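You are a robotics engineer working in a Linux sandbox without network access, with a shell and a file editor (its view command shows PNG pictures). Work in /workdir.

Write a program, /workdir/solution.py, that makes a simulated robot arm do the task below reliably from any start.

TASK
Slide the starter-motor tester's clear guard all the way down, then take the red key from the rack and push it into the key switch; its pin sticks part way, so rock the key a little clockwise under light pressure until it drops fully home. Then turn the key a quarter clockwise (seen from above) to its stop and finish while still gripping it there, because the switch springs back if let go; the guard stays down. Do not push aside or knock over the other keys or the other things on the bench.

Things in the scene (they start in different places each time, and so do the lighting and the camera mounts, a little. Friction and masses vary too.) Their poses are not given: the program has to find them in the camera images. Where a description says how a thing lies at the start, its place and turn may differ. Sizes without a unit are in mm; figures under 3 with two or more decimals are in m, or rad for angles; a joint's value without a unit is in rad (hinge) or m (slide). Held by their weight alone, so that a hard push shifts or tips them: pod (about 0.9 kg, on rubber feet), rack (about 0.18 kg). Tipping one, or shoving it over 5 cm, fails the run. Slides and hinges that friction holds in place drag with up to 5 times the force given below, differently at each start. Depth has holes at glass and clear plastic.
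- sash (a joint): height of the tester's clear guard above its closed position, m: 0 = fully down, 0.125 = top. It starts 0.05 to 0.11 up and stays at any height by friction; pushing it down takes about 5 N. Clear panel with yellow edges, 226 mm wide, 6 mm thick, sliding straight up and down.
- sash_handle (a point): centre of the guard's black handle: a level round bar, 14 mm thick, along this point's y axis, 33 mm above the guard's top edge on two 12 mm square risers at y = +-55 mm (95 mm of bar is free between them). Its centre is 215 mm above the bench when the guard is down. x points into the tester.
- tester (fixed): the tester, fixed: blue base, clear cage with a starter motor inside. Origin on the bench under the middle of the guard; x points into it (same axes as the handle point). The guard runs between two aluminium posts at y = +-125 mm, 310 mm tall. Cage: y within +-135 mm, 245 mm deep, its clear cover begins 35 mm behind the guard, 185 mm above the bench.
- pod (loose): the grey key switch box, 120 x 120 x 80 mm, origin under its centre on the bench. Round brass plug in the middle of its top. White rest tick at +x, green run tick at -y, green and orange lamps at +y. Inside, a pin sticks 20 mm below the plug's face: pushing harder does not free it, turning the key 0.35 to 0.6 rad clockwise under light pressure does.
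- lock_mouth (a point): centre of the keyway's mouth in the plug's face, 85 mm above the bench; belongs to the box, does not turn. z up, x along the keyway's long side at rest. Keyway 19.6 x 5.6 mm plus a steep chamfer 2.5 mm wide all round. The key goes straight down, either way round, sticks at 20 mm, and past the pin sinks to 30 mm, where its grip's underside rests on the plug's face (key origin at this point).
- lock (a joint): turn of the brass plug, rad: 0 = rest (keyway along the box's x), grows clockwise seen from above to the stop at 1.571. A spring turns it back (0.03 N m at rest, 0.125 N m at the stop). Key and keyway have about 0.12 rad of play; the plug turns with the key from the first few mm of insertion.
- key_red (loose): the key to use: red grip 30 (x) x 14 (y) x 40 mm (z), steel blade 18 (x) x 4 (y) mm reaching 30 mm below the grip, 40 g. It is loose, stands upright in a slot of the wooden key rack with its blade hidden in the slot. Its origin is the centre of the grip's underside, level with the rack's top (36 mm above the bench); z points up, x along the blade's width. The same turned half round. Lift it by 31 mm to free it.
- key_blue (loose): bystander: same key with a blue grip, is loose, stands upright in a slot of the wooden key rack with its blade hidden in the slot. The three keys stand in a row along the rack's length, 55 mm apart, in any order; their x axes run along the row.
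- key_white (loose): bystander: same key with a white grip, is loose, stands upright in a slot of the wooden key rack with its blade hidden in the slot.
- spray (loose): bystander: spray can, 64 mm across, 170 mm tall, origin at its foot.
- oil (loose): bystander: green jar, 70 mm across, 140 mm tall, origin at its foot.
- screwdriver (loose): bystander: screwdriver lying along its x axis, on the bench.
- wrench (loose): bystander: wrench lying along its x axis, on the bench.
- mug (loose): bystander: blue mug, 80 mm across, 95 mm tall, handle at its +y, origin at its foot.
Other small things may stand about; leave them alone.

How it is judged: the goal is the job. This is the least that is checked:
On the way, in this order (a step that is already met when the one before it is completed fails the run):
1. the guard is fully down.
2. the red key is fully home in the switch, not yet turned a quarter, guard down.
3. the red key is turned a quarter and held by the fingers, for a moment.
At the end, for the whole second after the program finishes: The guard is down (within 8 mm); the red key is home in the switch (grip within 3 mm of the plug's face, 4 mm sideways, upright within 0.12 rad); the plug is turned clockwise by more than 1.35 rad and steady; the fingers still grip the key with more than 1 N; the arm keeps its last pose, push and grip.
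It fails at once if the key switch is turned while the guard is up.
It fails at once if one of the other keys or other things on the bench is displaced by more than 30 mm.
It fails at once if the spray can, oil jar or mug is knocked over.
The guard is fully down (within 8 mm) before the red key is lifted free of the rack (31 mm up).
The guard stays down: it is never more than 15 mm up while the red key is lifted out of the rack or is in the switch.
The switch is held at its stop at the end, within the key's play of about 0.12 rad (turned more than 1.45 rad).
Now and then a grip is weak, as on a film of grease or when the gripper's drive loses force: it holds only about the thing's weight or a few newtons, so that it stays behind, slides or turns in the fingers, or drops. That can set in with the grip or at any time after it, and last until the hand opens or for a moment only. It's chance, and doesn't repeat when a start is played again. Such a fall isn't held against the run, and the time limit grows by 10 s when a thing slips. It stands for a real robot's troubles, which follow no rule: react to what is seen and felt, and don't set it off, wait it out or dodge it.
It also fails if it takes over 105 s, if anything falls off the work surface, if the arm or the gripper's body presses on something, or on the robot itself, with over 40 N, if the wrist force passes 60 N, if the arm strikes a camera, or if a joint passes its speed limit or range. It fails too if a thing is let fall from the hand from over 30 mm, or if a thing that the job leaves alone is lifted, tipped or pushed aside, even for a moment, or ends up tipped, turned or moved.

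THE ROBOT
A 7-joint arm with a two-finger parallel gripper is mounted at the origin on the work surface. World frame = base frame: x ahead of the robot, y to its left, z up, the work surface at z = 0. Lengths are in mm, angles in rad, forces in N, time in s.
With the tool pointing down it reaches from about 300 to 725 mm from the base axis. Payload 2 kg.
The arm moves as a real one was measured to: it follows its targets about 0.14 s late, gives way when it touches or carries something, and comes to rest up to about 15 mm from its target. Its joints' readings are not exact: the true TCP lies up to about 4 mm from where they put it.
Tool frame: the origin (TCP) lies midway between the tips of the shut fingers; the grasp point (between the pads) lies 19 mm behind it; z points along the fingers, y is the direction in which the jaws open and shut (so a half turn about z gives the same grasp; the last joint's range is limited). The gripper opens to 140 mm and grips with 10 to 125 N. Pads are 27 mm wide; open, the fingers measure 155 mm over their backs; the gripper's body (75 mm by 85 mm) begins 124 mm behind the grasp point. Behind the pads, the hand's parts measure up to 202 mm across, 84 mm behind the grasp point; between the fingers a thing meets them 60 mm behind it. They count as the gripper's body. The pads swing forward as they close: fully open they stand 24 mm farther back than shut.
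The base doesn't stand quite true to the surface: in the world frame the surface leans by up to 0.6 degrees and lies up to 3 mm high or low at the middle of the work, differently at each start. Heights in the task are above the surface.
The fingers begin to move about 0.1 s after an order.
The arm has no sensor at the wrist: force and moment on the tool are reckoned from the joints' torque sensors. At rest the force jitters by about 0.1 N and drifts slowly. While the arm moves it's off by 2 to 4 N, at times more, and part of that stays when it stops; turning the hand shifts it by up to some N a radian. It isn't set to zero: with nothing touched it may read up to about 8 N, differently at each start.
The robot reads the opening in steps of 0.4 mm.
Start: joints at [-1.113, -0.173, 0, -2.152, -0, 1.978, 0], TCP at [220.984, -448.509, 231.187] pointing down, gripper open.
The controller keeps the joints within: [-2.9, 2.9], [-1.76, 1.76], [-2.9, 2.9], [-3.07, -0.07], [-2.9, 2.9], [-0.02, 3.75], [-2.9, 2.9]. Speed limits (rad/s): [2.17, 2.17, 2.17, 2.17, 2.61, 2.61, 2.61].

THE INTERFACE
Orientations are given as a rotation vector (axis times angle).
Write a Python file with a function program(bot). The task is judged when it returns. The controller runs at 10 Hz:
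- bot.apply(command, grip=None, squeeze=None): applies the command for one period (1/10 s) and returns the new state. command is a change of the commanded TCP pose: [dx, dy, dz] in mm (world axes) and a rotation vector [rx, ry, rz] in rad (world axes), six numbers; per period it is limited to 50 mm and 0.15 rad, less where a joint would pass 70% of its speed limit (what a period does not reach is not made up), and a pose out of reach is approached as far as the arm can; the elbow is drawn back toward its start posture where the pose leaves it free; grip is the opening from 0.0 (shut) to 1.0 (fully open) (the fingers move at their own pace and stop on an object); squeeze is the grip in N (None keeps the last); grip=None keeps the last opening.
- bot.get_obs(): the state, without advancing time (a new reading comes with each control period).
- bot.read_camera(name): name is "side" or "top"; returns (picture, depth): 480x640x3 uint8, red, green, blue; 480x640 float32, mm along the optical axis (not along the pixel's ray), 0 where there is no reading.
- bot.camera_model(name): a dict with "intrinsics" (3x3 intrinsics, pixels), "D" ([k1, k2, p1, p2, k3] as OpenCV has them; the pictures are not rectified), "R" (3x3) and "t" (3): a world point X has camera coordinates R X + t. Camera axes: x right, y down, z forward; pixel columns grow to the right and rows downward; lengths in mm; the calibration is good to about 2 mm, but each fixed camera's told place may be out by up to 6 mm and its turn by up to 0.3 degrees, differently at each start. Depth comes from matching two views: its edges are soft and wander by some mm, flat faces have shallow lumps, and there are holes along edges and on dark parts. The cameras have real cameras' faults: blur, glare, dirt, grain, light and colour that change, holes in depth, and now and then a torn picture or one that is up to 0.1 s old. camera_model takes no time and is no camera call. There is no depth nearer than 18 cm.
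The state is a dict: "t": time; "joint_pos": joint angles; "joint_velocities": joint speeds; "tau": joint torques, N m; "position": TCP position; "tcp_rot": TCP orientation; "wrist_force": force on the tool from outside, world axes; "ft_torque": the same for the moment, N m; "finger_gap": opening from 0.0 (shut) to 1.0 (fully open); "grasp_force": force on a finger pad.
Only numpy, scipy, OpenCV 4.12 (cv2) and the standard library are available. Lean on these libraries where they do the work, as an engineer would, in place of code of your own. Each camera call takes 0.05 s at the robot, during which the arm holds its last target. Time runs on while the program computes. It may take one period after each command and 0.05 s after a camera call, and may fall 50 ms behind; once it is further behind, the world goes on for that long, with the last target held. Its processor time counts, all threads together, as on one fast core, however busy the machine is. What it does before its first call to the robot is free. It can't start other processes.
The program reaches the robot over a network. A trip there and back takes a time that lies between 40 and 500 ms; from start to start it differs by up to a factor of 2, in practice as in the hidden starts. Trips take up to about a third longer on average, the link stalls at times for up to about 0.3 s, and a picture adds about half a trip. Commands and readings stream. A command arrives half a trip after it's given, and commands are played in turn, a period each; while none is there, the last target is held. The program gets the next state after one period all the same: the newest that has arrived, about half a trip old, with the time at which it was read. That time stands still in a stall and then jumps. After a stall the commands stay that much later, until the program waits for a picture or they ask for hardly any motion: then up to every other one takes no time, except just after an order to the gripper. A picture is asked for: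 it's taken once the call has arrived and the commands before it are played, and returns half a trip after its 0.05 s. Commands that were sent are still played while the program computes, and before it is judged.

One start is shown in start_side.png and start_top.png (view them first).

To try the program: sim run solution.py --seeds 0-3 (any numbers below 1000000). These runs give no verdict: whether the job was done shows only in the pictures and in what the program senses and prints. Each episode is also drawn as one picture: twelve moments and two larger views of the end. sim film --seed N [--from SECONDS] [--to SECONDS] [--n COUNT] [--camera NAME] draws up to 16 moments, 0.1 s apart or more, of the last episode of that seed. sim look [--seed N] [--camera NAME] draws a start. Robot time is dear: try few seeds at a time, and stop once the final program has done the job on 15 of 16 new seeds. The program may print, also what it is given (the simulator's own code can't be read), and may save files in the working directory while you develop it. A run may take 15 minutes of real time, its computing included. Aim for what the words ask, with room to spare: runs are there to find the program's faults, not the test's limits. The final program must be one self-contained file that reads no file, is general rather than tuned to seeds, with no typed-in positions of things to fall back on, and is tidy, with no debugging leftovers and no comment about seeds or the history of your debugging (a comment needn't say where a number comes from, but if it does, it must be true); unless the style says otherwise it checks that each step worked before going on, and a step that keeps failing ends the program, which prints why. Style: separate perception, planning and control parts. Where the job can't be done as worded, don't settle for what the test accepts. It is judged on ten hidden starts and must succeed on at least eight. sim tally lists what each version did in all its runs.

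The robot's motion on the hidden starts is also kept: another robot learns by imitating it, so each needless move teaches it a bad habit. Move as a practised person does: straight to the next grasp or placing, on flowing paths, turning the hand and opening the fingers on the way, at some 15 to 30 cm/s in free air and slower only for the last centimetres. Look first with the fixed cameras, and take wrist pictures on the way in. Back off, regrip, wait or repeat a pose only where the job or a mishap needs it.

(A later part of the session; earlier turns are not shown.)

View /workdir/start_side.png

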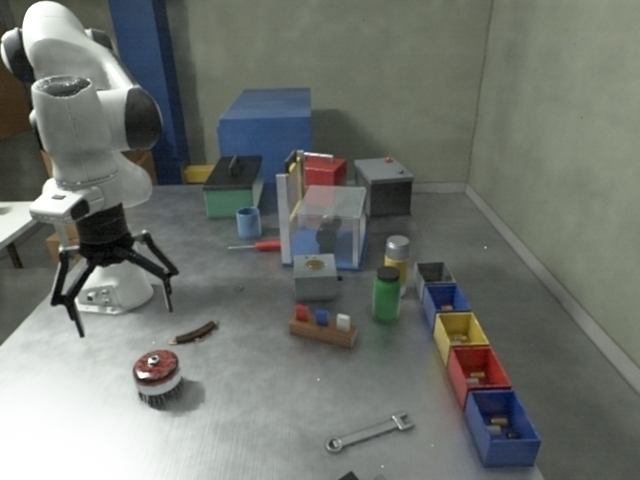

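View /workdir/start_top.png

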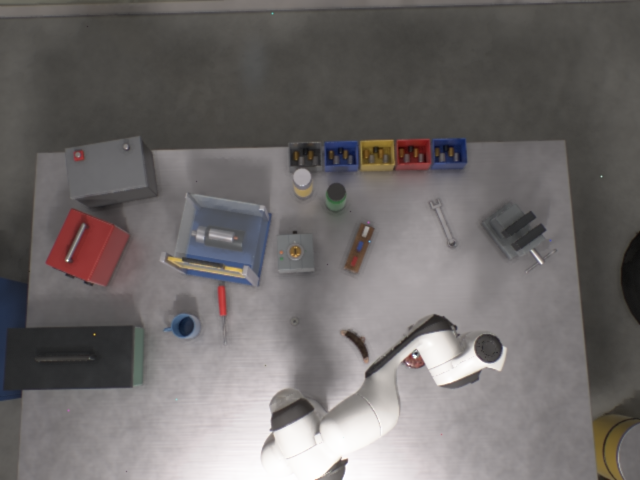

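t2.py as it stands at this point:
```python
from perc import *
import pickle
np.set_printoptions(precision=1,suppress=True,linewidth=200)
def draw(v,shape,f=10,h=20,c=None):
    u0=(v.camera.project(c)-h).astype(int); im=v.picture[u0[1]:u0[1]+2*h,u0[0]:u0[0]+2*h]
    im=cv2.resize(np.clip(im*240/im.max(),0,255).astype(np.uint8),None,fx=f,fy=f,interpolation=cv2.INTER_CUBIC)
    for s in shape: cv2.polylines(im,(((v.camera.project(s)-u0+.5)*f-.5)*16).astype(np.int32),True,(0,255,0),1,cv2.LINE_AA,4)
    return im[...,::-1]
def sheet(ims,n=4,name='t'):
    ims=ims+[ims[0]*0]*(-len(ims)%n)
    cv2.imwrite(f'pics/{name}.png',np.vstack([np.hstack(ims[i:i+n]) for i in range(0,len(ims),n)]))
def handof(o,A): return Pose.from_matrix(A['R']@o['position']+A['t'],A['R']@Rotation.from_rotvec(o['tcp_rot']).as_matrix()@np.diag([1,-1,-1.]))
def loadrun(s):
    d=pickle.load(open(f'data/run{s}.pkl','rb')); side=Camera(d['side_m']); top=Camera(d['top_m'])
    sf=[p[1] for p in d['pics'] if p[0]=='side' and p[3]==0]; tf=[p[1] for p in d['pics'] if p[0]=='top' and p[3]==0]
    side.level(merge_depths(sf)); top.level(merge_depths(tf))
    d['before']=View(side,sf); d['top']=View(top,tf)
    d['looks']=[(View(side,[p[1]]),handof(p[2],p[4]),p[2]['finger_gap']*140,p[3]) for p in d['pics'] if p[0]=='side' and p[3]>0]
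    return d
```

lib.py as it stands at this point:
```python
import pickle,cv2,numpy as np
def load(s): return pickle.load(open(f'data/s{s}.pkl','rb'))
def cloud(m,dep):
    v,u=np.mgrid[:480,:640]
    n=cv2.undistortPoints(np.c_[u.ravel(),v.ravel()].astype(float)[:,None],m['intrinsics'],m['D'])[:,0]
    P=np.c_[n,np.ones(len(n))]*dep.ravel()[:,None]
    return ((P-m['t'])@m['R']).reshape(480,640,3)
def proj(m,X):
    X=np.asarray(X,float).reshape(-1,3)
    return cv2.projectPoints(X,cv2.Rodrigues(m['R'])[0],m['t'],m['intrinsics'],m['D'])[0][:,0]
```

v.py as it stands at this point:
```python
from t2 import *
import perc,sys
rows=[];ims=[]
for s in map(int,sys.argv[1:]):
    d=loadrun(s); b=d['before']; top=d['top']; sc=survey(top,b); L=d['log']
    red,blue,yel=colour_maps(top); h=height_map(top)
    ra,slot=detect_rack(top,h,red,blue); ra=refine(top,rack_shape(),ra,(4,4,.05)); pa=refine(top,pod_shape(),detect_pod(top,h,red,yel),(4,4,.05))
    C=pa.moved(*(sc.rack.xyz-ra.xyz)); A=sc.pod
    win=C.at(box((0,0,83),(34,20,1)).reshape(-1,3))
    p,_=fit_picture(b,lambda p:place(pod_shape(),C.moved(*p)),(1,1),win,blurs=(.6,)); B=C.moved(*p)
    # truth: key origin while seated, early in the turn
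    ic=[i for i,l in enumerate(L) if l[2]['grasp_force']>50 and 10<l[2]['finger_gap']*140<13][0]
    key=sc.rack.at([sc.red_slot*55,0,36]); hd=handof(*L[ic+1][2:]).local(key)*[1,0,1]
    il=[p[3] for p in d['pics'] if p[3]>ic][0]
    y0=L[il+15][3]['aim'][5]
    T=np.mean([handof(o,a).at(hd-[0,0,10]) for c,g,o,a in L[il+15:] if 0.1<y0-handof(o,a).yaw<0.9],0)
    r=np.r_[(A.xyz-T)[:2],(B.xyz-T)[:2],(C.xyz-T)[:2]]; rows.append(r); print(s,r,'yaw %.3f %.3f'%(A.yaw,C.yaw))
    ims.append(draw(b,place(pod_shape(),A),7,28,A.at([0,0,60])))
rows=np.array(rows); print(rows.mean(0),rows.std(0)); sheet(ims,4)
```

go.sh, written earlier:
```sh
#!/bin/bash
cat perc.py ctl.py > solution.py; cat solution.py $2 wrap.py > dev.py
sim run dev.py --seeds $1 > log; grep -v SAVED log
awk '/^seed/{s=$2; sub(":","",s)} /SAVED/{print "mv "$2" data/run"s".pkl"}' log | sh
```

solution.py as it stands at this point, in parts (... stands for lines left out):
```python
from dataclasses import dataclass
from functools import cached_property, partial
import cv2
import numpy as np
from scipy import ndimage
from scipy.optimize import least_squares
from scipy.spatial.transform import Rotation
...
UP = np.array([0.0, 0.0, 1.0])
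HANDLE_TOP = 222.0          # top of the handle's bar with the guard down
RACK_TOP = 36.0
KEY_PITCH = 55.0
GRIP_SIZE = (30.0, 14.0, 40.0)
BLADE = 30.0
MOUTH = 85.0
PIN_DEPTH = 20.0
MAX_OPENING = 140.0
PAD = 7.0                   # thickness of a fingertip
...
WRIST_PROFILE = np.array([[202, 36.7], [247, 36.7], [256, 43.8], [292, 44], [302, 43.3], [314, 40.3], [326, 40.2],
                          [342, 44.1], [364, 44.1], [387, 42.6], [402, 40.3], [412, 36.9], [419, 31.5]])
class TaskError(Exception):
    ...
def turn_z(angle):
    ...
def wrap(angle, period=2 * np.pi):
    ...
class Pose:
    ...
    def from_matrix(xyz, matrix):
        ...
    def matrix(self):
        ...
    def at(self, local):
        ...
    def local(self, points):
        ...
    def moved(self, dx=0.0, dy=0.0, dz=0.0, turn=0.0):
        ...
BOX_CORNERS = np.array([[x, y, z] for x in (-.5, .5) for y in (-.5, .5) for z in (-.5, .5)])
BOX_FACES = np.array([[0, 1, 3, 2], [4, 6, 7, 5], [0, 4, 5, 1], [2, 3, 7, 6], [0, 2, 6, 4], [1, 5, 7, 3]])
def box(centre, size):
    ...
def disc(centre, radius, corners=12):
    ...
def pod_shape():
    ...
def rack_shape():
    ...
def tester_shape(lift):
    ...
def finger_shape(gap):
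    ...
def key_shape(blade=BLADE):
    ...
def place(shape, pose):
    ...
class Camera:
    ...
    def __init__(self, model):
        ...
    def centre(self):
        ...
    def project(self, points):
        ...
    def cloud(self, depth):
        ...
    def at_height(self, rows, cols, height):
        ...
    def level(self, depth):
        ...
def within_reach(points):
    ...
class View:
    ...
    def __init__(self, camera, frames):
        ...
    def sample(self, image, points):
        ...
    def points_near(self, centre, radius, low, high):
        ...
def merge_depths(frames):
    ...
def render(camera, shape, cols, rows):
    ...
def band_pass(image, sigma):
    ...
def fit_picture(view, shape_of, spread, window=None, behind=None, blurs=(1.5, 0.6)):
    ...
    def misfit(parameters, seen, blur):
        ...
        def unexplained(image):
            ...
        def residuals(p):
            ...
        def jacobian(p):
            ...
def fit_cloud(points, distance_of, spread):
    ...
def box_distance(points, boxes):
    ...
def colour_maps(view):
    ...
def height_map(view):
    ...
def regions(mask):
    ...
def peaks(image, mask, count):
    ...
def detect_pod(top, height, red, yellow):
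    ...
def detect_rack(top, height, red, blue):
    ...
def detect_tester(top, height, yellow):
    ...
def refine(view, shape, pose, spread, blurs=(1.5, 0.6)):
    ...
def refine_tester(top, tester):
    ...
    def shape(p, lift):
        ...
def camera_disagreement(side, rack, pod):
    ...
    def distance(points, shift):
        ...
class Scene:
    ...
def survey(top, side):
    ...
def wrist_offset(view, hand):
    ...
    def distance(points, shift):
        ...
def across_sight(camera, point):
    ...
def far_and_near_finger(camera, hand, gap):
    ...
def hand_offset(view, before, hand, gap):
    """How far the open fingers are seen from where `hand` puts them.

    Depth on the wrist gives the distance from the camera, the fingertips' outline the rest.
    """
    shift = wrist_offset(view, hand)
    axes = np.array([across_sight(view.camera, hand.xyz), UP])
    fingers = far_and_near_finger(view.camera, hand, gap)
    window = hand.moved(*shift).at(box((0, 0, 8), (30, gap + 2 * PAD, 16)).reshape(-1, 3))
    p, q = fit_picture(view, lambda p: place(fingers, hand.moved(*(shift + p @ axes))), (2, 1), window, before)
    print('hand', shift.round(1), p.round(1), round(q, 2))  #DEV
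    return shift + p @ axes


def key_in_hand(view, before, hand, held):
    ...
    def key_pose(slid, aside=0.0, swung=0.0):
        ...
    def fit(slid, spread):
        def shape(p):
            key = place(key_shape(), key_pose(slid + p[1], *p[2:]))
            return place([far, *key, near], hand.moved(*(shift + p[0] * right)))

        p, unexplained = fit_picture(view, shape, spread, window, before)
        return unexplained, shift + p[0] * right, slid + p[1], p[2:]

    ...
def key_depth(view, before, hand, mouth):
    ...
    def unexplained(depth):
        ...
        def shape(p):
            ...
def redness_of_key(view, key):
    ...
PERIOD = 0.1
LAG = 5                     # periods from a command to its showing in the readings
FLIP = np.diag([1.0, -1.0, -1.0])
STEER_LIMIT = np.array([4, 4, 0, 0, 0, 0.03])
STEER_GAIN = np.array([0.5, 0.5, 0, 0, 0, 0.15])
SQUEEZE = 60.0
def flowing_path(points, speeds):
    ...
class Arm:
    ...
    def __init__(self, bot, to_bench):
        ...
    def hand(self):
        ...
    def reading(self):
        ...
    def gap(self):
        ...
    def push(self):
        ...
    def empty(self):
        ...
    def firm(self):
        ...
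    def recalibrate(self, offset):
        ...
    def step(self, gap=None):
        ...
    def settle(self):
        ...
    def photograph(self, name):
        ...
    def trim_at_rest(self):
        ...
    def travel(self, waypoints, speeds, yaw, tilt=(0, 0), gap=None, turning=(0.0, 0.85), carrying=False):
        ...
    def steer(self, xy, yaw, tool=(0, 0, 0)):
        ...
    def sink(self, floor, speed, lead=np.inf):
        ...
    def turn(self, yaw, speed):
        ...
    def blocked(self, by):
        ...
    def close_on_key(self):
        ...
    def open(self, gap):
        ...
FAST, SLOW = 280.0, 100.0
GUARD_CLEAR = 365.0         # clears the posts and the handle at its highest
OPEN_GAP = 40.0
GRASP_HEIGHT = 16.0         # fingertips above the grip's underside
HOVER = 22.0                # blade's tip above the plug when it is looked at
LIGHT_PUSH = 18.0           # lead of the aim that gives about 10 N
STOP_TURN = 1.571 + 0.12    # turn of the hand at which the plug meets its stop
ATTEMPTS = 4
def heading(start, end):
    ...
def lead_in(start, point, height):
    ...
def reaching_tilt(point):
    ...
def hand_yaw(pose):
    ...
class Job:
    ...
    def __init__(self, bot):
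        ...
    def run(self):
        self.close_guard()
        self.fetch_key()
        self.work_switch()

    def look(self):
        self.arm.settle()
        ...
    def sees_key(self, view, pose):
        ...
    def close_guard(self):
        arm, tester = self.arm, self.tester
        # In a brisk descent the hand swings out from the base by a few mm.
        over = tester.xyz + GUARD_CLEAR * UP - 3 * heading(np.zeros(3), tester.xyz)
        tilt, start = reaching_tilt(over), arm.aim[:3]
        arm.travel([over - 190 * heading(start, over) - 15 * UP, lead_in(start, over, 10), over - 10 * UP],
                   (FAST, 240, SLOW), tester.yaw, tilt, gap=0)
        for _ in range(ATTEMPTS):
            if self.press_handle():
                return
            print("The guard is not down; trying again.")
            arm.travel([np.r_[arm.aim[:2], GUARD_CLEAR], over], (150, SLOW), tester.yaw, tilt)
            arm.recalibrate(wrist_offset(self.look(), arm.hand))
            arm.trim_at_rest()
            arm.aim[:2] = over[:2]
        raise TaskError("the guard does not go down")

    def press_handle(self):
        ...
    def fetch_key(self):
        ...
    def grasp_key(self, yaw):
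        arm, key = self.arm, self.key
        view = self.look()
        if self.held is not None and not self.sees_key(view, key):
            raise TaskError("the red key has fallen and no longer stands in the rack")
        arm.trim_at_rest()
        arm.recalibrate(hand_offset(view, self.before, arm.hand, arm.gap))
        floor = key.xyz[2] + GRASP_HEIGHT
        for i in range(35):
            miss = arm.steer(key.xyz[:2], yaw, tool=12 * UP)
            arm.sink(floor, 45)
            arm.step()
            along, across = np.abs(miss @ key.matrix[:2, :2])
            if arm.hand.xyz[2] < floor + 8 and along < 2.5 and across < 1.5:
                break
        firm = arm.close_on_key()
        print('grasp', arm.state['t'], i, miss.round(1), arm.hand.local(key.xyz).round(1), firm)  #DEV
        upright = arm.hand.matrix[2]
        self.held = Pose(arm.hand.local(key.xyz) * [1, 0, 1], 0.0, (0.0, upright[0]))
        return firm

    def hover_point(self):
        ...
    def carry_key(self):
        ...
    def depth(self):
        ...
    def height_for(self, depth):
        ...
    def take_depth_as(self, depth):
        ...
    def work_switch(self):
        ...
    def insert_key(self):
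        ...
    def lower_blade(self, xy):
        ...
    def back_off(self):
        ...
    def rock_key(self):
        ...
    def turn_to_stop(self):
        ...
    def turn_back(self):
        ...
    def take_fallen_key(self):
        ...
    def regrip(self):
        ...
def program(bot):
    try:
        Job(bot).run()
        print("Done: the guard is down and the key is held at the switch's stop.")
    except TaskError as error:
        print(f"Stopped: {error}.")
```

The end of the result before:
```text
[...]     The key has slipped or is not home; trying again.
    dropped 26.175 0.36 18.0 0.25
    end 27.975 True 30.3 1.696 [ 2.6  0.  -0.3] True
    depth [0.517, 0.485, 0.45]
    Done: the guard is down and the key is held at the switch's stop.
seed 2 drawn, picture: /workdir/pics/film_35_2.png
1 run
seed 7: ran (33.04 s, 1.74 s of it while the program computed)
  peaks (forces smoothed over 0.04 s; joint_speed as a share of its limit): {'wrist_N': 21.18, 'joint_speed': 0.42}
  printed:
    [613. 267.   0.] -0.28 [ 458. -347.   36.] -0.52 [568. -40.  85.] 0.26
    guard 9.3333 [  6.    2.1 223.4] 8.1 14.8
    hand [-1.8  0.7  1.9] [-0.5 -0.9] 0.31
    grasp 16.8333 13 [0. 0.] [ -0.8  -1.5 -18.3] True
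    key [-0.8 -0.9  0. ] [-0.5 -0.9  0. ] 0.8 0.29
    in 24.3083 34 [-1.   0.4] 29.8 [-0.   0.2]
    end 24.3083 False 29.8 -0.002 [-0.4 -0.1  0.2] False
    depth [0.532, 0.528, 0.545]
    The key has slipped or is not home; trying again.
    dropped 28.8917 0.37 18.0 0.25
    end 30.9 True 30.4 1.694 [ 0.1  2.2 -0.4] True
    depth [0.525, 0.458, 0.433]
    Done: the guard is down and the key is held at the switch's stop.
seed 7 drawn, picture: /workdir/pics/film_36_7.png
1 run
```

```bash
cd /workdir; sed -i 's/depth>-16/depth>-20.5/' f_drop.py; ./go.sh 7 f_drop.py; cat > v.py <<'E'
from t2 import *
from lib import load
import glob
worst=[]
for f in sorted(glob.glob('data/s*.pkl'))+sorted(glob.glob('data/run*.pkl')):
    d=pickle.load(open(f,'rb'))
    for c in('top','side'):
        fr=[x[0] for x in d[c]] if c in d else [p[1][0] for p in d['pics'] if p[0]==c and p[3]==0]
        for a,b in zip(fr,fr[1:]):
            A,B=(band_pass(x.mean(2).astype(np.float32),1.5) for x in(a,b)); e=np.abs(A-B).mean(1); worst.append((e.max()/np.median(e),e.max(),f,c,a,b))
worst.sort(key=lambda w:-w[1]); print(len(worst),[(round(float(w[0]),1),round(float(w[1]),1),w[2],w[3]) for w in worst[:8]])
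cv2.imwrite('pics/t.png',np.vstack([np.hstack([w[4],w[5],cv2.absdiff(w[4],w[5])*3]) for w in worst[:2]])[...,::-1])
for s in range(12):
    d=loadrun(s); sc=survey(d['top'],d['before']); key=sc.rack.at([sc.red_slot*55,0,36]); P=d['before'].cloud.reshape(-1,3)
    P=P[(P[:,2]>110)&(P[:,0]>330)]; print(s,[round(np.sort(np.linalg.norm(P[:,:2]-q[:2],axis=1))[30]) for q in (key,sc.pod.xyz)],end='; ')
E
OPENBLAS_NUM_THREADS=1 python3 v.py
```

View /workdir/pics/t.png

```text
seed 7: ran (31.12 s, 1.53 s of it while the program computed)
  peaks (forces smoothed over 0.04 s; joint_speed as a share of its limit): {'wrist_N': 20.77, 'joint_speed': 0.42}
  printed:
    [613. 267.   0.] -0.28 [ 458. -347.   36.] -0.52 [568. -40.  85.] 0.26
    guard 9.2417 [  6.    2.1 223.4] 8.8 14.4
    hand [-1.6  0.9  2.2] [-0.8 -1.3] 0.31
    grasp 16.75 13 [ 0. -0.] [ -0.7  -1.6 -18.1] True
    key [-1.1 -1.1  0. ] [-0.6 -1.1  0. ] 0.9 0.29
    in 22.175 14 [-1.7  0.3] -3.9 [ 2.2 -0.6]
    The key has slid out of the fingers; looking for it in the switch.
    dropped 26.8917 0.34 18.0 0.25
    end 28.9 True 30.0 1.693 [ 0.   1.2 -0. ] True
    depth [0.474, 0.392, 0.36]
    Done: the guard is down and the key is held at the switch's stop.
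seed 7 drawn, picture: /workdir/pics/film_37_7.png
1 run
76 [(4.0, 5.0, 'data/run11.pkl', 'side'), (3.7, 4.8, 'data/s11.pkl', 'side'), (5.2, 4.6, 'data/run11.pkl', 'top'), (3.3, 4.1, 'data/s11.pkl', 'top'), (3.3, 3.3, 'data/s9.pkl', 'top'), (2.9, 2.9, 'data/s4.pkl', 'side'), (3.5, 2.8, 'data/s11.pkl', 'top'), (2.3, 2.3, 'data/s4.pkl', 'side')]
0 [332, 284]; 1 [269, 156]; 2 [132, 233]; 3 [331, 161]; 4 [217, 166]; 5 [213, 164]; 6 [216, 104]; 7 [275, 173]; 8 [312, 157]; 9 [234, 169]; 10 [90, 222]; 11 [322, 150];
```

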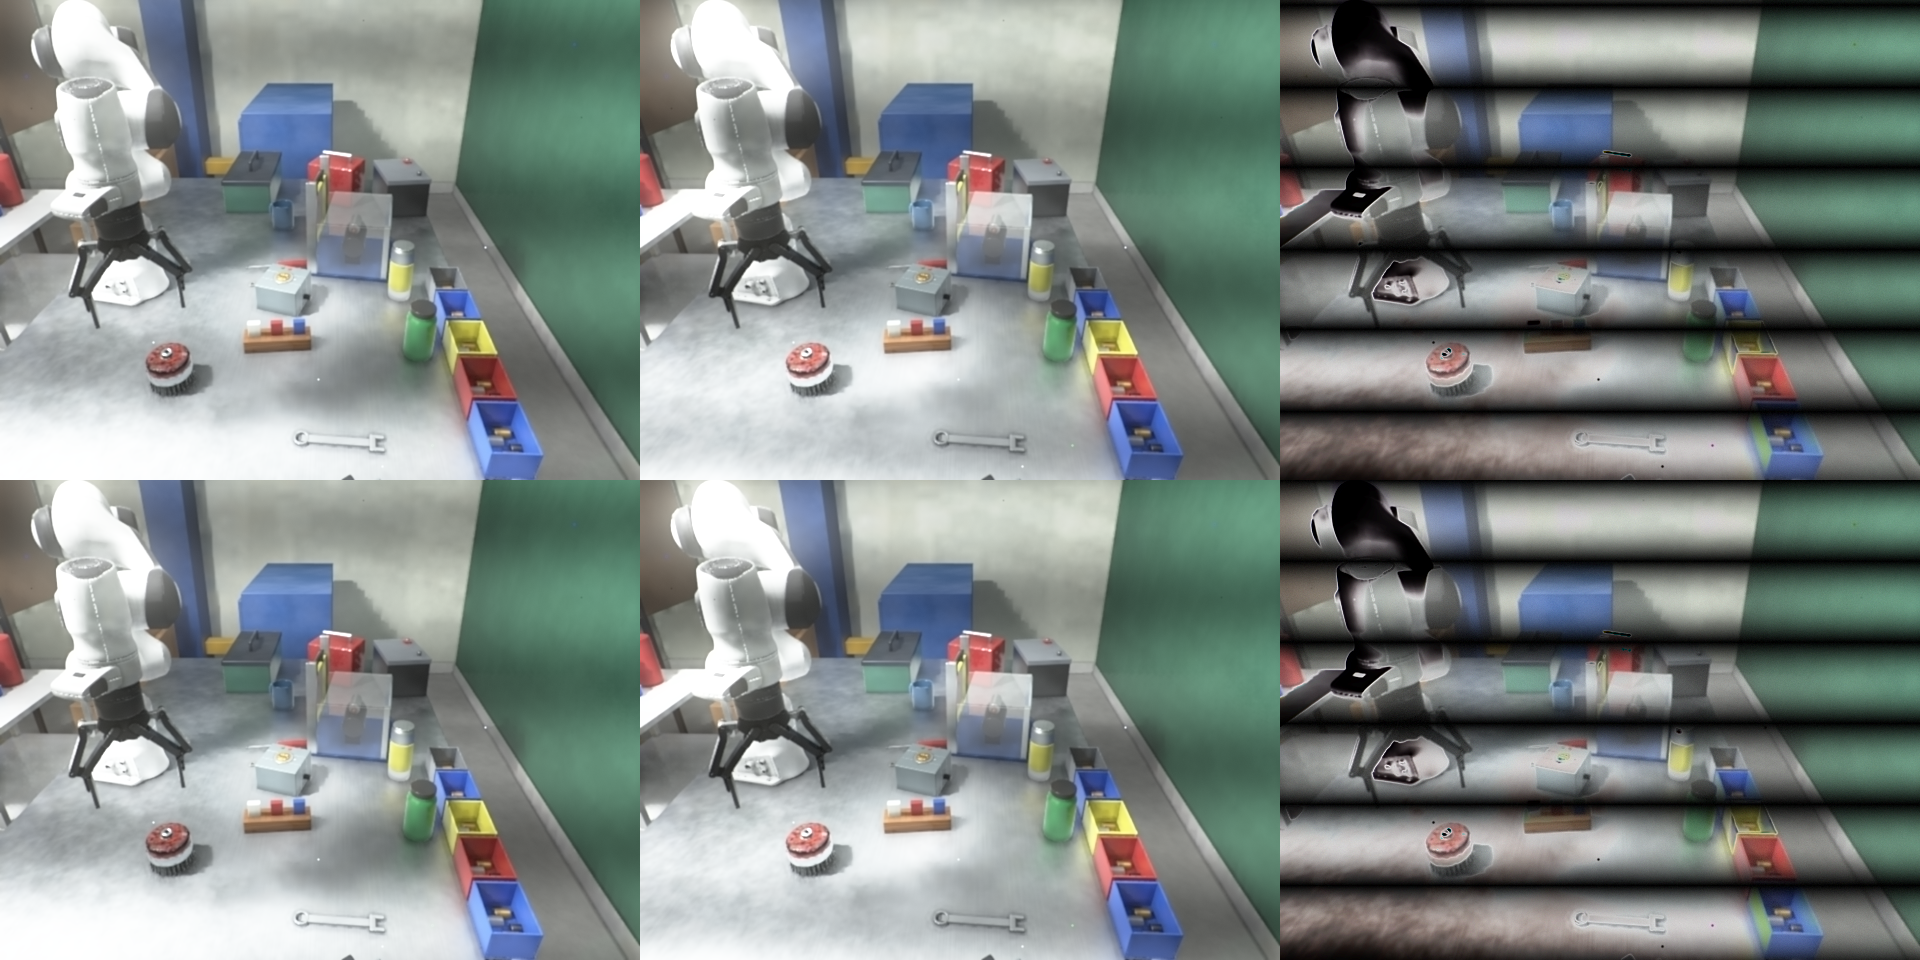

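```bash
cd /workdir; python3 - <<'E'
def rep(a,b):
    global s
    assert a in s,a
    s=s.replace(a,b)
s=open('perc.py').read()
s='''"""Close the tester's guard, then put the red key into the key switch and hold it at its stop.

Perception recognises things from above and measures them, and the hand, in the side camera, so
that this camera's own error cancels. Control drives the compliant arm in that camera's frame.
Planning strings the steps together, checks each one and recovers from a slipping grip.
"""
'''+s
rep("    p, q = fit_picture(view, lambda p: place(fingers","    p, _ = fit_picture(view, lambda p: place(fingers")
rep("    return shift + p @ axes","    return shift + np.clip(p, -4, 4) @ axes")
rep("return unexplained, shift + p[0] * right,","return unexplained, shift + np.clip(p[0], -4, 4) * right,")
s=''.join(l for l in s.splitlines(True) if '#DEV' not in l)
open('perc.py','w').write(s)
s=open('ctl.py').read()
s=''.join(l for l in s.splitlines(True) if '#DEV' not in l)
rep('''            if self.press_handle():
                return
''','''            if self.press_handle():
                print(f"The guard is down: its handle stopped {arm.hand.xyz[2] - HANDLE_TOP:+.0f} mm from the nominal height.")
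                return
''')
rep('''        self.work_switch()
''','''        self.work_switch()
        print(f"Done: blade {self.depth:.1f} mm in, hand turned {self.rest_yaw - self.arm.hand.yaw:.2f} rad, "
              f"grip {self.arm.state['grasp_force']:.0f} N.")
''')
rep('''        print("Done: the guard is down and the key is held at the switch's stop.")
''','')
rep("        for i in range(35):","        for _ in range(35):")
open('ctl.py','w').write(s)
E
cat perc.py ctl.py > solution.py; awk 'length>120{print FILENAME": "FNR}' solution.py; cat solution.py | sed -n '1,60p;290,1000p'
```

```text
solution.py: 788
"""Close the tester's guard, then put the red key into the key switch and hold it at its stop.

Perception recognises things from above and measures them, and the hand, in the side camera, so
that this camera's own error cancels. Control drives the compliant arm in that camera's frame.
Planning strings the steps together, checks each one and recovers from a slipping grip.
"""
from dataclasses import dataclass
from functools import cached_property, partial

import cv2
import numpy as np
from scipy import ndimage
from scipy.optimize import least_squares
from scipy.spatial.transform import Rotation

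cv2.setNumThreads(1)

# ---------------------------------------------------------------------------
# Geometry (mm, rad; heights are above the bench)
# ---------------------------------------------------------------------------
UP = np.array([0.0, 0.0, 1.0])
HANDLE_TOP = 222.0          # top of the handle's bar with the guard down
RACK_TOP = 36.0
KEY_PITCH = 55.0
GRIP_SIZE = (30.0, 14.0, 40.0)
BLADE = 30.0
MOUTH = 85.0
PIN_DEPTH = 20.0
MAX_OPENING = 140.0
PAD = 7.0                   # thickness of a fingertip
# Radius of the round wrist against the distance behind the TCP.
WRIST_PROFILE = np.array([[202, 36.7], [247, 36.7], [256, 43.8], [292, 44], [302, 43.3], [314, 40.3], [326, 40.2],
                          [342, 44.1], [364, 44.1], [387, 42.6], [402, 40.3], [412, 36.9], [419, 31.5]])


class TaskError(Exception):
    """A step cannot be done; the message says why."""


def turn_z(angle):
    c, s = np.cos(angle), np.sin(angle)
    return np.array([[c, -s, 0.0], [s, c, 0.0], [0.0, 0.0, 1.0]])


def wrap(angle, period=2 * np.pi):
    return (angle + period / 2) % period - period / 2


@dataclass
class Pose:
    """An origin, a turn about the vertical, and a tilt (rotation vector) on top of that."""
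    xyz: np.ndarray
    yaw: float
    tilt: tuple = (0.0, 0.0)

    @staticmethod
    def from_matrix(xyz, matrix):
        yaw = np.arctan2(matrix[1, 0] - matrix[0, 1], matrix[0, 0] + matrix[1, 1])
        return Pose(xyz, yaw, Rotation.from_matrix(matrix @ turn_z(-yaw)).as_rotvec()[:2])

    logs -= np.median(logs[within_reach(view.cloud) & (np.abs(view.cloud[..., 2]) < 8)], axis=0)
    r, g, b = logs.transpose(2, 0, 1)
    return np.minimum(r - g, r + b - 2 * g), np.minimum(b - g, b - r), np.minimum(r, g) - b


def height_map(view):
    """Smoothed heights with small holes filled; 0 in large holes."""
    height = view.cloud[..., 2].astype(np.float32)
    valid = cv2.GaussianBlur(np.isfinite(height).astype(np.float32), (0, 0), 1.2)
    return np.where(valid > 0.02, cv2.GaussianBlur(np.nan_to_num(height), (0, 0), 1.2) / (valid + 1e-6), 0)


def regions(mask):
    labels, count = ndimage.label(mask)
    return ndimage.value_indices(labels, ignore_value=0).values() if count else []


def peaks(image, mask, count):
    """Rows and columns of the strongest local maxima inside the mask."""
    image = np.where(mask, image, 0)
    rows, cols = np.nonzero((image == ndimage.maximum_filter(image, 9)) & (image > 0.02))
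    best = np.argsort(-image[rows, cols])[:count]
    return rows[best], cols[best]


def detect_pod(top, height, red, yellow):
    """A brass spot in the middle of a square 80 mm high; the orange lamp tells its sides apart."""
    level = (np.abs(height - 80) < 25) & within_reach(top.camera.at_height(slice(None), slice(None), 80))
    broad = cv2.blur(level.astype(np.float32), (27, 27)) > 0.8
    rows, cols = peaks(cv2.GaussianBlur(yellow, (0, 0), 3), broad, 1)
    if not len(rows):
        raise TaskError("the key switch is not in sight")
    centre = top.camera.at_height(rows[0], cols[0], MOUTH) * [1, 1, 0]
    inside = np.array([[x, y, 80] for x in (-52, 52) for y in (-52, 52)])
    outside = np.array([[x, y, 80] for a in (-70, 70) for b in (-25, 25) for x, y in ((a, b), (b, a))])
    lamp = red - cv2.GaussianBlur(red, (0, 0), 4)
    poses = [Pose(centre, yaw) for yaw in np.arange(-np.pi, np.pi, 0.03)]
    plateau = np.clip(height / 80, 0, 1)
    return max(poses, key=lambda p: top.sample(plateau, p.at(inside)).mean() - top.sample(plateau, p.at(outside)).mean()
               + 3 * top.sample(lamp, p.at([[0, 47, 83]]))[0])


def detect_rack(top, height, red, blue):
    """A red and a blue key on a narrow ridge. Returns the rack's pose and the red key's slot."""
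    level = (height > 30) & (height < 95) & within_reach(top.camera.at_height(slice(None), slice(None), 70))
    reds, blues = (top.camera.at_height(*peaks(band_pass(np.maximum(colour, 0), 2.0), level, 40), 70)
                   for colour in (red, blue))
    row = np.array([[x, 0, 70] for x in (-KEY_PITCH, 0, KEY_PITCH)])
    around = np.array([[x, y, 40] for x in (-55, 0, 55) for y in (-42, 42)] + [[-110, 0, 40], [110, 0, 40]])
    ridge = np.clip(height / 40, 0, 1)
    best, best_score = None, 0.02
    for r in reds:
        for b in blues:
            apart = np.linalg.norm(b - r)
            slots = round(apart / KEY_PITCH)
            if slots not in (1, 2) or abs(apart - slots * KEY_PITCH) > 14:
                continue
            along = (b - r) / apart
            for slot in range(-1, 2 - slots):
                centre = (r + b) / 2 - along * KEY_PITCH * (slot + slots / 2)
                pose = Pose(centre * [1, 1, 0], np.arctan2(along[1], along[0]))
                stands_out = top.sample(ridge, pose.at(row)).min() - top.sample(ridge, pose.at(around)).mean()
                score = stands_out * min(top.sample(red, [r])[0], top.sample(blue, [b])[0])
                if stands_out > 0.4 and score > best_score:
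                    best, best_score = (pose, slot), score
    if best is None:
        raise TaskError("the key rack is not in sight")
    pose, slot = best
    return (pose, slot) if np.cos(pose.yaw) > 0 else (Pose(pose.xyz, wrap(pose.yaw + np.pi)), -slot)


def detect_tester(top, height, yellow):
    """A tall, thin, yellow-edged wall as long as the guard with its posts."""
    arm = ndimage.maximum_filter(height > 380, 15)
    tall = (top.cloud[..., 2] > 200) & ~arm & within_reach(top.cloud)
    best, best_score = None, 0
    for pixels in regions(ndimage.maximum_filter(tall, 7)):
        points = top.cloud[pixels][tall[pixels]][:, :2]
        along = np.linalg.svd(points - points.mean(0), full_matrices=False)[2][0]
        low, high = np.percentile((points - points.mean(0)) @ along, [1, 99])
        score = np.clip(yellow[pixels], 0, None).sum()
        if 200 < high - low < 330 and score > best_score:
            centre = points.mean(0) + along * (low + high) / 2
            best = Pose(np.r_[centre, 0], wrap(np.arctan2(along[1], along[0]) + np.pi / 2, np.pi))
            best_score = score
    if best is None:
        raise TaskError("the tester's guard is not in sight")
    return best


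def refine(view, shape, pose, spread, blurs=(1.5, 0.6)):
    (dx, dy, turn), _ = fit_picture(view, lambda p: place(shape, pose.moved(p[0], p[1], turn=p[2])),
                                    spread, blurs=blurs)
    return pose.moved(dx, dy, turn=turn)


def refine_tester(top, tester):
    """The guard's height is fitted along with the pose, but is too uncertain from above to be used."""
    def shape(p, lift):
        return place(tester_shape(lift + p[3]), tester.moved(p[0], p[1], turn=p[2]))

    window = tester.at(box((0, 0, 170), (28, 264, 300)).reshape(-1, 3))
    fits = [fit_picture(top, partial(shape, lift=lift), (6, 6, 0.05, 15), window, blurs=(2.5, 1.0))
            for lift in (60, 100)]
    p, _ = min(fits, key=lambda fit: fit[1])
    return tester.moved(p[0], p[1], turn=p[2])


def camera_disagreement(side, rack, pod):
    """The shift that puts the rack and the box, as placed from above, onto the side view's depth."""
    def distance(points, shift):
        return np.minimum(box_distance(rack.moved(*shift).local(points), rack_shape()),
                          box_distance(pod.moved(*shift).local(points), pod_shape()[:1]))

    points = np.vstack([side.points_near(pose.xyz, 100, 12, 88) for pose in (rack, pod)])
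    return fit_cloud(points, distance, (15, 15))[0]


@dataclass
class Scene:
    """Where things are, in the side camera's bench frame."""
    tester: Pose
    rack: Pose
    red_slot: int
    pod: Pose


def survey(top, side):
    """Recognise things from above, then measure them in the side view, which also sees the hand."""
    red, blue, yellow = colour_maps(top)
    height = height_map(top)
    rack_above, slot = detect_rack(top, height, red, blue)
    rack_above = refine(top, rack_shape(), rack_above, (4, 4, 0.05))
    pod_above = refine(top, pod_shape(), detect_pod(top, height, red, yellow), (4, 4, 0.05))
    tester = refine_tester(top, detect_tester(top, height, yellow))

    rack = rack_above.moved(*camera_disagreement(side, rack_above, pod_above))
    rack = refine(side, rack_shape(), rack, (4, 4, 0.005))
    shift = rack.xyz - rack_above.xyz
    pod_above = pod_above.moved(*shift)
    pod_aside = refine(side, pod_shape(), pod_above, (1, 1, 0.002), blurs=(0.6,))
    pod = Pose((pod_above.xyz + pod_aside.xyz) / 2, (pod_above.yaw + pod_aside.yaw) / 2)
    return Scene(tester.moved(*shift), rack, slot, pod)


def wrist_offset(view, hand):
    """How far the round wrist is seen from where `hand` puts it; zero if it is not seen."""
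    def distance(points, shift):
        local = hand.local(points - shift)
        return np.hypot(local[:, 0], local[:, 1]) - np.interp(local[:, 2], *WRIST_PROFILE.T)

    low, high = hand.xyz[2] + WRIST_PROFILE[[0, -1], 0]
    points = view.points_near(hand.at(300 * UP), 62, low, high)
    if len(points) < 200:
        return np.zeros(3)
    shift, support = fit_cloud(points, distance, (10, 10, 5))
    return shift if support > 150 else np.zeros(3)


def across_sight(camera, point):
    """The level direction across the line of sight to a point."""
    right = np.cross(point - camera.centre, UP)
    return right / np.linalg.norm(right)


def far_and_near_finger(camera, hand, gap):
    fingers = finger_shape(gap)
    return fingers if hand.local(camera.centre)[1] < 0 else fingers[::-1]


def hand_offset(view, before, hand, gap):
    """How far the open fingers are seen from where `hand` puts them.

    Depth on the wrist gives the distance from the camera, the fingertips' outline the rest.
    """
    shift = wrist_offset(view, hand)
    axes = np.array([across_sight(view.camera, hand.xyz), UP])
    fingers = far_and_near_finger(view.camera, hand, gap)
    window = hand.moved(*shift).at(box((0, 0, 8), (30, gap + 2 * PAD, 16)).reshape(-1, 3))
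    p, _ = fit_picture(view, lambda p: place(fingers, hand.moved(*(shift + p @ axes))), (2, 1), window, before)
    return shift + np.clip(p, -4, 4) @ axes


def key_in_hand(view, before, hand, held):
    """Measure the hand's offset, and the carried key's pose in the hand's frame.

    `held` is that pose as last known. It is kept unless the key is seen to have slid.
    """
    shift = wrist_offset(view, hand) * [1, 1, 0]
    right = across_sight(view.camera, hand.xyz)
    far, near = far_and_near_finger(view.camera, hand, GRIP_SIZE[1])
    window = hand.moved(*shift).at(box(held.xyz + [0, 0, -8], (34, 14, 76)).reshape(-1, 3))

    def key_pose(slid, aside=0.0, swung=0.0):
        return Pose(held.xyz + [aside, 0, slid], 0.0, (0.0, held.tilt[1] + swung))

    def fit(slid, spread):
        def shape(p):
            key = place(key_shape(), key_pose(slid + p[1], *p[2:]))
            return place([far, *key, near], hand.moved(*(shift + p[0] * right)))

        p, unexplained = fit_picture(view, shape, spread, window, before)
        return unexplained, shift + np.clip(p[0], -4, 4) * right, slid + p[1], p[2:]

    fits = [fit(slid, (2, 3)) for slid in (0, -14)]
    _, offset, slid, _ = fits[1] if fits[1][0] < 0.85 * fits[0][0] else fits[0]
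    if abs(slid) < 3.5:
        # Higher and farther away look alike, so a small difference is partly an error of distance.
        return offset + 0.35 * slid * np.cross(UP, right), held
    _, offset, slid, swing = fit(slid, (2, 3, 1, 0.02))
    return offset, key_pose(slid, *swing)


def key_depth(view, before, hand, mouth):
    """Tell whether the gripped key stands on the plug's face, on the pin or at home: the blade's depth."""
    right = across_sight(view.camera, hand.xyz)
    far, near = far_and_near_finger(view.camera, hand, GRIP_SIZE[1])
    window = mouth + box((0, 0, 35), (30, 30, 70)).reshape(-1, 3)

    def unexplained(depth):
        showing = BLADE - depth
        key = [solid + (mouth[2] + showing - hand.xyz[2]) * UP for solid in key_shape(max(showing, 0.01))]

        def shape(p):
            return place([far, *key, near], Pose(np.r_[mouth[:2], hand.xyz[2]] + p[0] * right, hand.yaw))

        return fit_picture(view, shape, (1,), window, before, blurs=(0.6,))[1]

    return min((0.0, PIN_DEPTH, BLADE), key=unexplained)


def redness_of_key(view, key):
    """How red the picture is where the grip of a key standing at this pose would show."""
    return view.sample(colour_maps(view)[0], key.at([[x, 0, z] for x in (-6, 6) for z in (12, 22)])).mean()


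# ---------------------------------------------------------------------------
# Control
# ---------------------------------------------------------------------------
PERIOD = 0.1
LAG = 5                     # periods from a command to its showing in the readings
FLIP = np.diag([1.0, -1.0, -1.0])
STEER_LIMIT = np.array([4, 4, 0, 0, 0, 0.03])
STEER_GAIN = np.array([0.5, 0.5, 0, 0, 0, 0.15])
SQUEEZE = 60.0


def flowing_path(points, speeds):
    """Samples of a polyline, one per period, with its corners, start and stop rounded off."""
    points = np.array(points, float)
    lengths = np.linalg.norm(np.diff(points, axis=0), axis=1)
    times = np.r_[0, np.cumsum(lengths / speeds + 1e-6)]
    ticks = np.arange(-PERIOD, times[-1] + 2.99 * PERIOD, PERIOD)
    samples = np.column_stack([np.interp(ticks, times, axis) for axis in points.T])
    return ndimage.convolve1d(samples, np.array([1, 2, 2, 2, 1]) / 8, axis=0, mode="nearest")


class Arm:
    """Drives the hand in the bench frame. The hand's frame sits at the TCP with z up.

    Poses here are (x, y, z, tilt x, tilt y, yaw). Joint friction leaves the arm some mm off its
    target, so `trim` is learnt from the readings and added to `aim`, the pose that is wanted.
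    The arm gives way by about 1.5 mm per newton, so aiming below a contact sets the push on it.
    """

    def __init__(self, bot, to_bench):
        self.bot = bot
        self.R, self.t = to_bench
        self.state = bot.get_obs()
        self.fresh = True
        self.aim = self.reading
        self.trim = np.zeros(6)
        self.sent = [self.reading] * (LAG + 1)
        self.seen = [self.state["position"]] * 3

    @property
    def hand(self):
        matrix = self.R @ Rotation.from_rotvec(self.state["tcp_rot"]).as_matrix() @ FLIP
        return Pose.from_matrix(self.R @ self.state["position"] + self.t, matrix)

    @property
< truncated lines 343-434 >
        wanted = max(floor, self.hand.xyz[2] - lead)
        self.aim[2] += np.clip(wanted - self.aim[2], -speed * PERIOD, speed * PERIOD)

    def turn(self, yaw, speed):
        self.aim[5] += np.clip(yaw - self.aim[5], -speed * PERIOD, speed * PERIOD)

    def blocked(self, by):
        """True once the hand stands still at least `by` above where it should have got to."""
        due = self.sent[0][2] - self.trim[2]
        return np.ptp(self.seen, axis=0)[2] < 0.6 and self.hand.xyz[2] - due > by

    def close_on_key(self):
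        """Close gently, and open and close again if the grip is weak. Returns whether it is firm."""
        for attempt in range(3):
            if attempt:
                self.open(28)
            for gap in (26, 18, 0):
                self.step(gap)
            steady = 0
            for _ in range(LAG + 7):
                self.step()
                steady = steady + self.fresh if self.firm else 0
                if steady >= 3:
                    return True
            if self.empty:
                break
        return False

    def open(self, gap):
        for _ in range(12):
            self.step(gap)
            if self.gap > gap - 4:
                break


# ---------------------------------------------------------------------------
# Planning
# ---------------------------------------------------------------------------
FAST, SLOW = 280.0, 100.0
GUARD_CLEAR = 365.0         # clears the posts and the handle at its highest
OPEN_GAP = 40.0
GRASP_HEIGHT = 16.0         # fingertips above the grip's underside
HOVER = 22.0                # blade's tip above the plug when it is looked at
LIGHT_PUSH = 18.0           # lead of the aim that gives about 10 N
STOP_TURN = 1.571 + 0.12    # turn of the hand at which the plug meets its stop
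ATTEMPTS = 4


def heading(start, end):
    """Level unit vector from one point towards another."""
    way = (end - start) * [1, 1, 0]
    return way / np.linalg.norm(way)


def lead_in(start, point, height):
    """A waypoint above `point`; on the way out from the base, also a little beyond it.

    Coming down from there the elbow is already bending, as it will be in the fine descent, so
    that its friction does not change sides and shift the hand in the last centimetres.
    """
    beyond = np.clip(0.3 * (np.hypot(*point[:2]) - np.hypot(*start[:2])), 0, 9)
    return point + height * UP + beyond * heading(np.zeros(3), point)


def reaching_tilt(point):
    """Far out and high up, the fingers must point a little outwards to get there."""
    out = heading(np.zeros(3), point)
    return np.array([out[1], -out[0]]) * np.clip((np.hypot(*point[:2]) - 640) / 400, 0, 0.35)


def hand_yaw(pose):
    """Of the two turns that fit a key, the one that leaves the last joint room to turn clockwise."""
    middle = np.arctan2(pose.xyz[1], pose.xyz[0]) + 0.55
    return middle + wrap(pose.yaw - middle, np.pi)


class Job:
    """The task's steps. Each checks its own result and raises TaskError if it keeps failing."""

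    def __init__(self, bot):
        top, side = Camera(bot.camera_model("top")), Camera(bot.camera_model("side"))
        for attempt in range(ATTEMPTS):
            top_frames = [bot.read_camera("top") for _ in range(2)]
            side_frames = [bot.read_camera("side") for _ in range(2)]
            if not attempt:
                top.level(merge_depths(top_frames))
                self.arm = Arm(bot, side.level(merge_depths(side_frames)))
            self.before = View(side, side_frames)
            try:
                scene = survey(View(top, top_frames), self.before)
                break
            except TaskError:
                if attempt == ATTEMPTS - 1:
                    raise
        self.arm.recalibrate(wrist_offset(self.before, self.arm.hand))
        self.tester = scene.tester
        self.key = Pose(scene.rack.at([scene.red_slot * KEY_PITCH, 0, RACK_TOP]), scene.rack.yaw)
        self.mouth, self.rest_yaw = scene.pod.at(MOUTH * UP), hand_yaw(scene.pod)
        self.held = None        # the key's pose in the hand's frame

    def run(self):
        self.close_guard()
        self.fetch_key()
        self.work_switch()
        print(f"Done: blade {self.depth:.1f} mm in, hand turned {self.rest_yaw - self.arm.hand.yaw:.2f} rad, "
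              f"grip {self.arm.state['grasp_force']:.0f} N.")

    def look(self):
        self.arm.settle()
        return View(self.before.camera, [self.arm.photograph("side")])

    def sees_key(self, view, pose):
        return redness_of_key(view, pose) > 0.5 * redness_of_key(self.before, self.key)

    # -- The guard ----------------------------------------------------------

    def close_guard(self):
        arm, tester = self.arm, self.tester
        # In a brisk descent the hand swings out from the base by a few mm.
        over = tester.xyz + GUARD_CLEAR * UP - 3 * heading(np.zeros(3), tester.xyz)
        tilt, start = reaching_tilt(over), arm.aim[:3]
        arm.travel([over - 190 * heading(start, over) - 15 * UP, lead_in(start, over, 10), over - 10 * UP],
                   (FAST, 240, SLOW), tester.yaw, tilt, gap=0)
        for _ in range(ATTEMPTS):
            if self.press_handle():
                print(f"The guard is down: its handle stopped {arm.hand.xyz[2] - HANDLE_TOP:+.0f} mm from the nominal height.")
                return
            print("The guard is not down; trying again.")
            arm.travel([np.r_[arm.aim[:2], GUARD_CLEAR], over], (150, SLOW), tester.yaw, tilt)
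            arm.recalibrate(wrist_offset(self.look(), arm.hand))
            arm.trim_at_rest()
            arm.aim[:2] = over[:2]
        raise TaskError("the guard does not go down")

    def press_handle(self):
        """Push the handle with the shut fingertips until the guard is felt to meet its stop."""
        arm, drag = self.arm, [self.arm.push]
        for _ in range(90):
            arm.sink(HANDLE_TOP - 60, 100 if arm.aim[2] > HANDLE_TOP - 10 else 30, lead=72)
            arm.step()
            lift = arm.hand.xyz[2] - HANDLE_TOP
            if lift > 10:
                drag.append(arm.push)
            elif lift < -12:
                return False
            elif arm.blocked(10) and arm.push > np.median(drag[-5:]) + 4:
                break
            if arm.blocked(52):
                break
        return lift <= 10

    # -- The key ------------------------------------------------------------

    def fetch_key(self):
        """Bring the red key from the rack to above the keyway."""
        arm, yaw = self.arm, hand_yaw(self.key)
        hover = self.key.xyz + (GRIP_SIZE[2] + 20) * UP
        out = arm.hand.xyz * [1, 1, 0] + (GUARD_CLEAR - 20) * UP
        arm.travel([out, out + 170 * heading(out, hover), lead_in(out, hover, 60), hover],
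                   (FAST, FAST, FAST, 130), yaw, gap=OPEN_GAP, turning=(0.2, 0.8))
        for _ in range(ATTEMPTS):
            if self.grasp_key(yaw) and self.carry_key():
                return
            print("The key is not in the hand; going back for it.")
            clear = arm.aim[:3] * [1, 1, 0] + max(arm.aim[2], hover[2] + 40) * UP
            arm.step(OPEN_GAP)
            arm.travel([clear, lead_in(clear, hover, 40), hover], (SLOW, 200, SLOW), yaw)
        raise TaskError("the red key cannot be held")

    def grasp_key(self, yaw):
        arm, key = self.arm, self.key
        view = self.look()
        if self.held is not None and not self.sees_key(view, key):
            raise TaskError("the red key has fallen and no longer stands in the rack")
        arm.trim_at_rest()
        arm.recalibrate(hand_offset(view, self.before, arm.hand, arm.gap))
        floor = key.xyz[2] + GRASP_HEIGHT
        for _ in range(35):
            miss = arm.steer(key.xyz[:2], yaw, tool=12 * UP)
            arm.sink(floor, 45)
            arm.step()
            along, across = np.abs(miss @ key.matrix[:2, :2])
            if arm.hand.xyz[2] < floor + 8 and along < 2.5 and across < 1.5:
                break
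        firm = arm.close_on_key()
        upright = arm.hand.matrix[2]
        self.held = Pose(arm.hand.local(key.xyz) * [1, 0, 1], 0.0, (0.0, upright[0]))
        return firm

    def hover_point(self):
        return self.mouth + (HOVER + BLADE - self.held.xyz[2]) * UP

    def carry_key(self):
        arm, hover = self.arm, self.hover_point()
        start = arm.aim[:3]
        arm.travel([start + 35 * UP, start * [1, 1, 0] + (hover[2] + 10) * UP, lead_in(start, hover, 32), hover],
                   (SLOW, 220, 240, SLOW), self.rest_yaw, turning=(0.3, 0.85), carrying=True)
        return not arm.empty

    # -- The switch ---------------------------------------------------------

    @property
    def depth(self):
        """Depth of the blade's tip below the keyway's mouth, if the key has not slipped."""
        return self.mouth[2] - self.arm.hand.at(self.held.at(-BLADE * UP))[2]

    def height_for(self, depth):
        return self.arm.hand.xyz[2] + self.depth - depth

    def take_depth_as(self, depth):
        self.held = self.held.moved(dz=self.depth - depth)

    def work_switch(self):
        """Seat the key and turn it to the stop, gripping it afresh in the switch if it slips."""
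        arm, inside = self.arm, False
        for _ in range(ATTEMPTS + 1):
            felt_pin = not inside and self.insert_key()
            if arm.empty:
                self.take_fallen_key()
                inside = True
            inside = inside or felt_pin
            at_stop = inside and arm.firm and self.rock_key() and self.turn_to_stop()
            if at_stop and felt_pin and abs(self.depth - BLADE) < 2.5:
                return
            depth = key_depth(self.look(), self.before, arm.hand, self.mouth)
            if at_stop and arm.firm and depth == BLADE:
                return
            print("The key has slipped or is not home; trying again.")
            inside = inside or depth > 0
            self.take_depth_as(max(depth, PIN_DEPTH) if inside else 0)
            self.turn_back()
            if inside:
                self.regrip()
            else:
                self.back_off()
        raise TaskError("the key cannot be seated and turned")

    def insert_key(self):
        """From above the plug, put the blade into the keyway. Returns whether the pin was clearly felt."""
        arm = self.arm
        for search in ((0, 0), (0, 3), (0, -3), (3, 0), (-3, 0), (0, 6), (0, -6)):
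            view = self.look()
            if arm.empty:
                return False
            arm.trim_at_rest()
            offset, self.held = key_in_hand(view, self.before, arm.hand, self.held)
            arm.recalibrate(offset)
            self.lower_blade(self.mouth[:2] + turn_z(self.rest_yaw)[:2, :2] @ search)
            if arm.firm and abs(self.depth - PIN_DEPTH) < 4:
                self.take_depth_as(PIN_DEPTH)
                self.mouth[:2] = arm.hand.at(self.held.xyz)[:2]
                return True
            if arm.empty or self.depth > PIN_DEPTH / 2:
                return False
            print("The blade has missed the keyway; trying again.")
            self.back_off()
        raise TaskError("the blade does not find the keyway")

    def lower_blade(self, xy):
        """Sink slowly, lining the tip up on the way, until something stops it."""
        arm, tip = self.arm, self.held.at(-BLADE * UP)
        for i in range(70):
            floor = self.height_for(PIN_DEPTH + 14)
            if self.depth < 0:
                miss = arm.steer(xy, self.rest_yaw, tip)
                if np.linalg.norm(miss) > 2 and self.depth < -3 and i < 25:
                    floor = min(self.height_for(0), arm.aim[2])
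            arm.sink(floor, 30 if self.depth > 3 else 22, LIGHT_PUSH)
            arm.step()
            if arm.empty or arm.blocked(4 if self.depth > PIN_DEPTH - 5 else 12):
                break

    def back_off(self):
        arm, hover = self.arm, self.hover_point()
        arm.travel([arm.aim[:3] * [1, 1, 0] + (hover[2] + 15) * UP, hover], (SLOW, SLOW / 2), self.rest_yaw)

    def rock_key(self):
        """Rock clockwise under a light push until the key drops past the pin. Returns whether it did."""
        arm = self.arm
        for push in (LIGHT_PUSH, LIGHT_PUSH + 6):
            for angle, speed in ((0.3, 0.8), (0.72, 0.25), (0.15, 0.4)):
                while abs(self.rest_yaw - angle - arm.aim[5]) > 1e-6:
                    if not arm.firm:
                        return False
                    if self.depth > BLADE - 4:
                        return True
                    arm.turn(self.rest_yaw - angle, speed)
                    arm.sink(self.height_for(BLADE + 15), 35, push)
                    arm.step()
        return False

    def turn_to_stop(self):
        """Turn the seated key on until it bears on the stop. Returns whether it got there, firmly held."""
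        arm = self.arm
        goal, speed = self.rest_yaw - STOP_TURN - 0.05, 0.25
        for _ in range(40):
            speed = min(speed + 0.3, 1.1, 0.15 + 3.5 * (arm.aim[5] - goal))
            arm.turn(goal, speed)
            arm.sink(self.height_for(BLADE + 14), 30)
            arm.step()
            if not arm.firm:
                return False
            if self.rest_yaw - arm.hand.yaw > STOP_TURN:
                return True
        return self.rest_yaw - arm.hand.yaw > STOP_TURN - 0.04

    def turn_back(self):
        """Take the push off the key and let the spring bring the plug back to rest."""
        arm = self.arm
        for _ in range(30):
            arm.turn(self.rest_yaw, 1.1)
            arm.sink(-np.inf, 50, lead=0)
            arm.step()
            if abs(arm.hand.yaw - self.rest_yaw) < 0.1 and arm.hand.xyz[2] - arm.sent[0][2] + arm.trim[2] < 8:
                break

    def take_fallen_key(self):
        """A key that slides out of the fingers just above the keyway drops into it."""
        arm, key = self.arm, Pose(self.mouth + (BLADE - PIN_DEPTH) * UP, self.rest_yaw)
        print("The key has slid out of the fingers; looking for it in the switch.")
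        clear = key.xyz + (GRIP_SIZE[2] + 20) * UP
        arm.travel([np.r_[arm.aim[:2], clear[2]], clear], (SLOW, SLOW), self.rest_yaw, gap=OPEN_GAP)
        if not self.sees_key(self.look(), key):
            raise TaskError("the red key has fallen and does not stand in the switch")
        self.take_depth_as(PIN_DEPTH)
        self.regrip()

    def regrip(self):
        """Let go of the key, which stands in the switch, and take it again at the right height."""
        arm = self.arm
        key = self.mouth + (BLADE - self.depth) * UP
        arm.open(OPEN_GAP)
        if abs(arm.hand.xyz[2] - key[2] - GRASP_HEIGHT) > 4:
            grasp = np.r_[arm.aim[:2], key[2] + GRASP_HEIGHT]
            arm.travel([grasp + 8 * UP, grasp], (SLOW, SLOW / 2), self.rest_yaw)
        for _ in range(12):
            miss = arm.steer(key[:2], self.rest_yaw, tool=12 * UP)
            arm.step()
```

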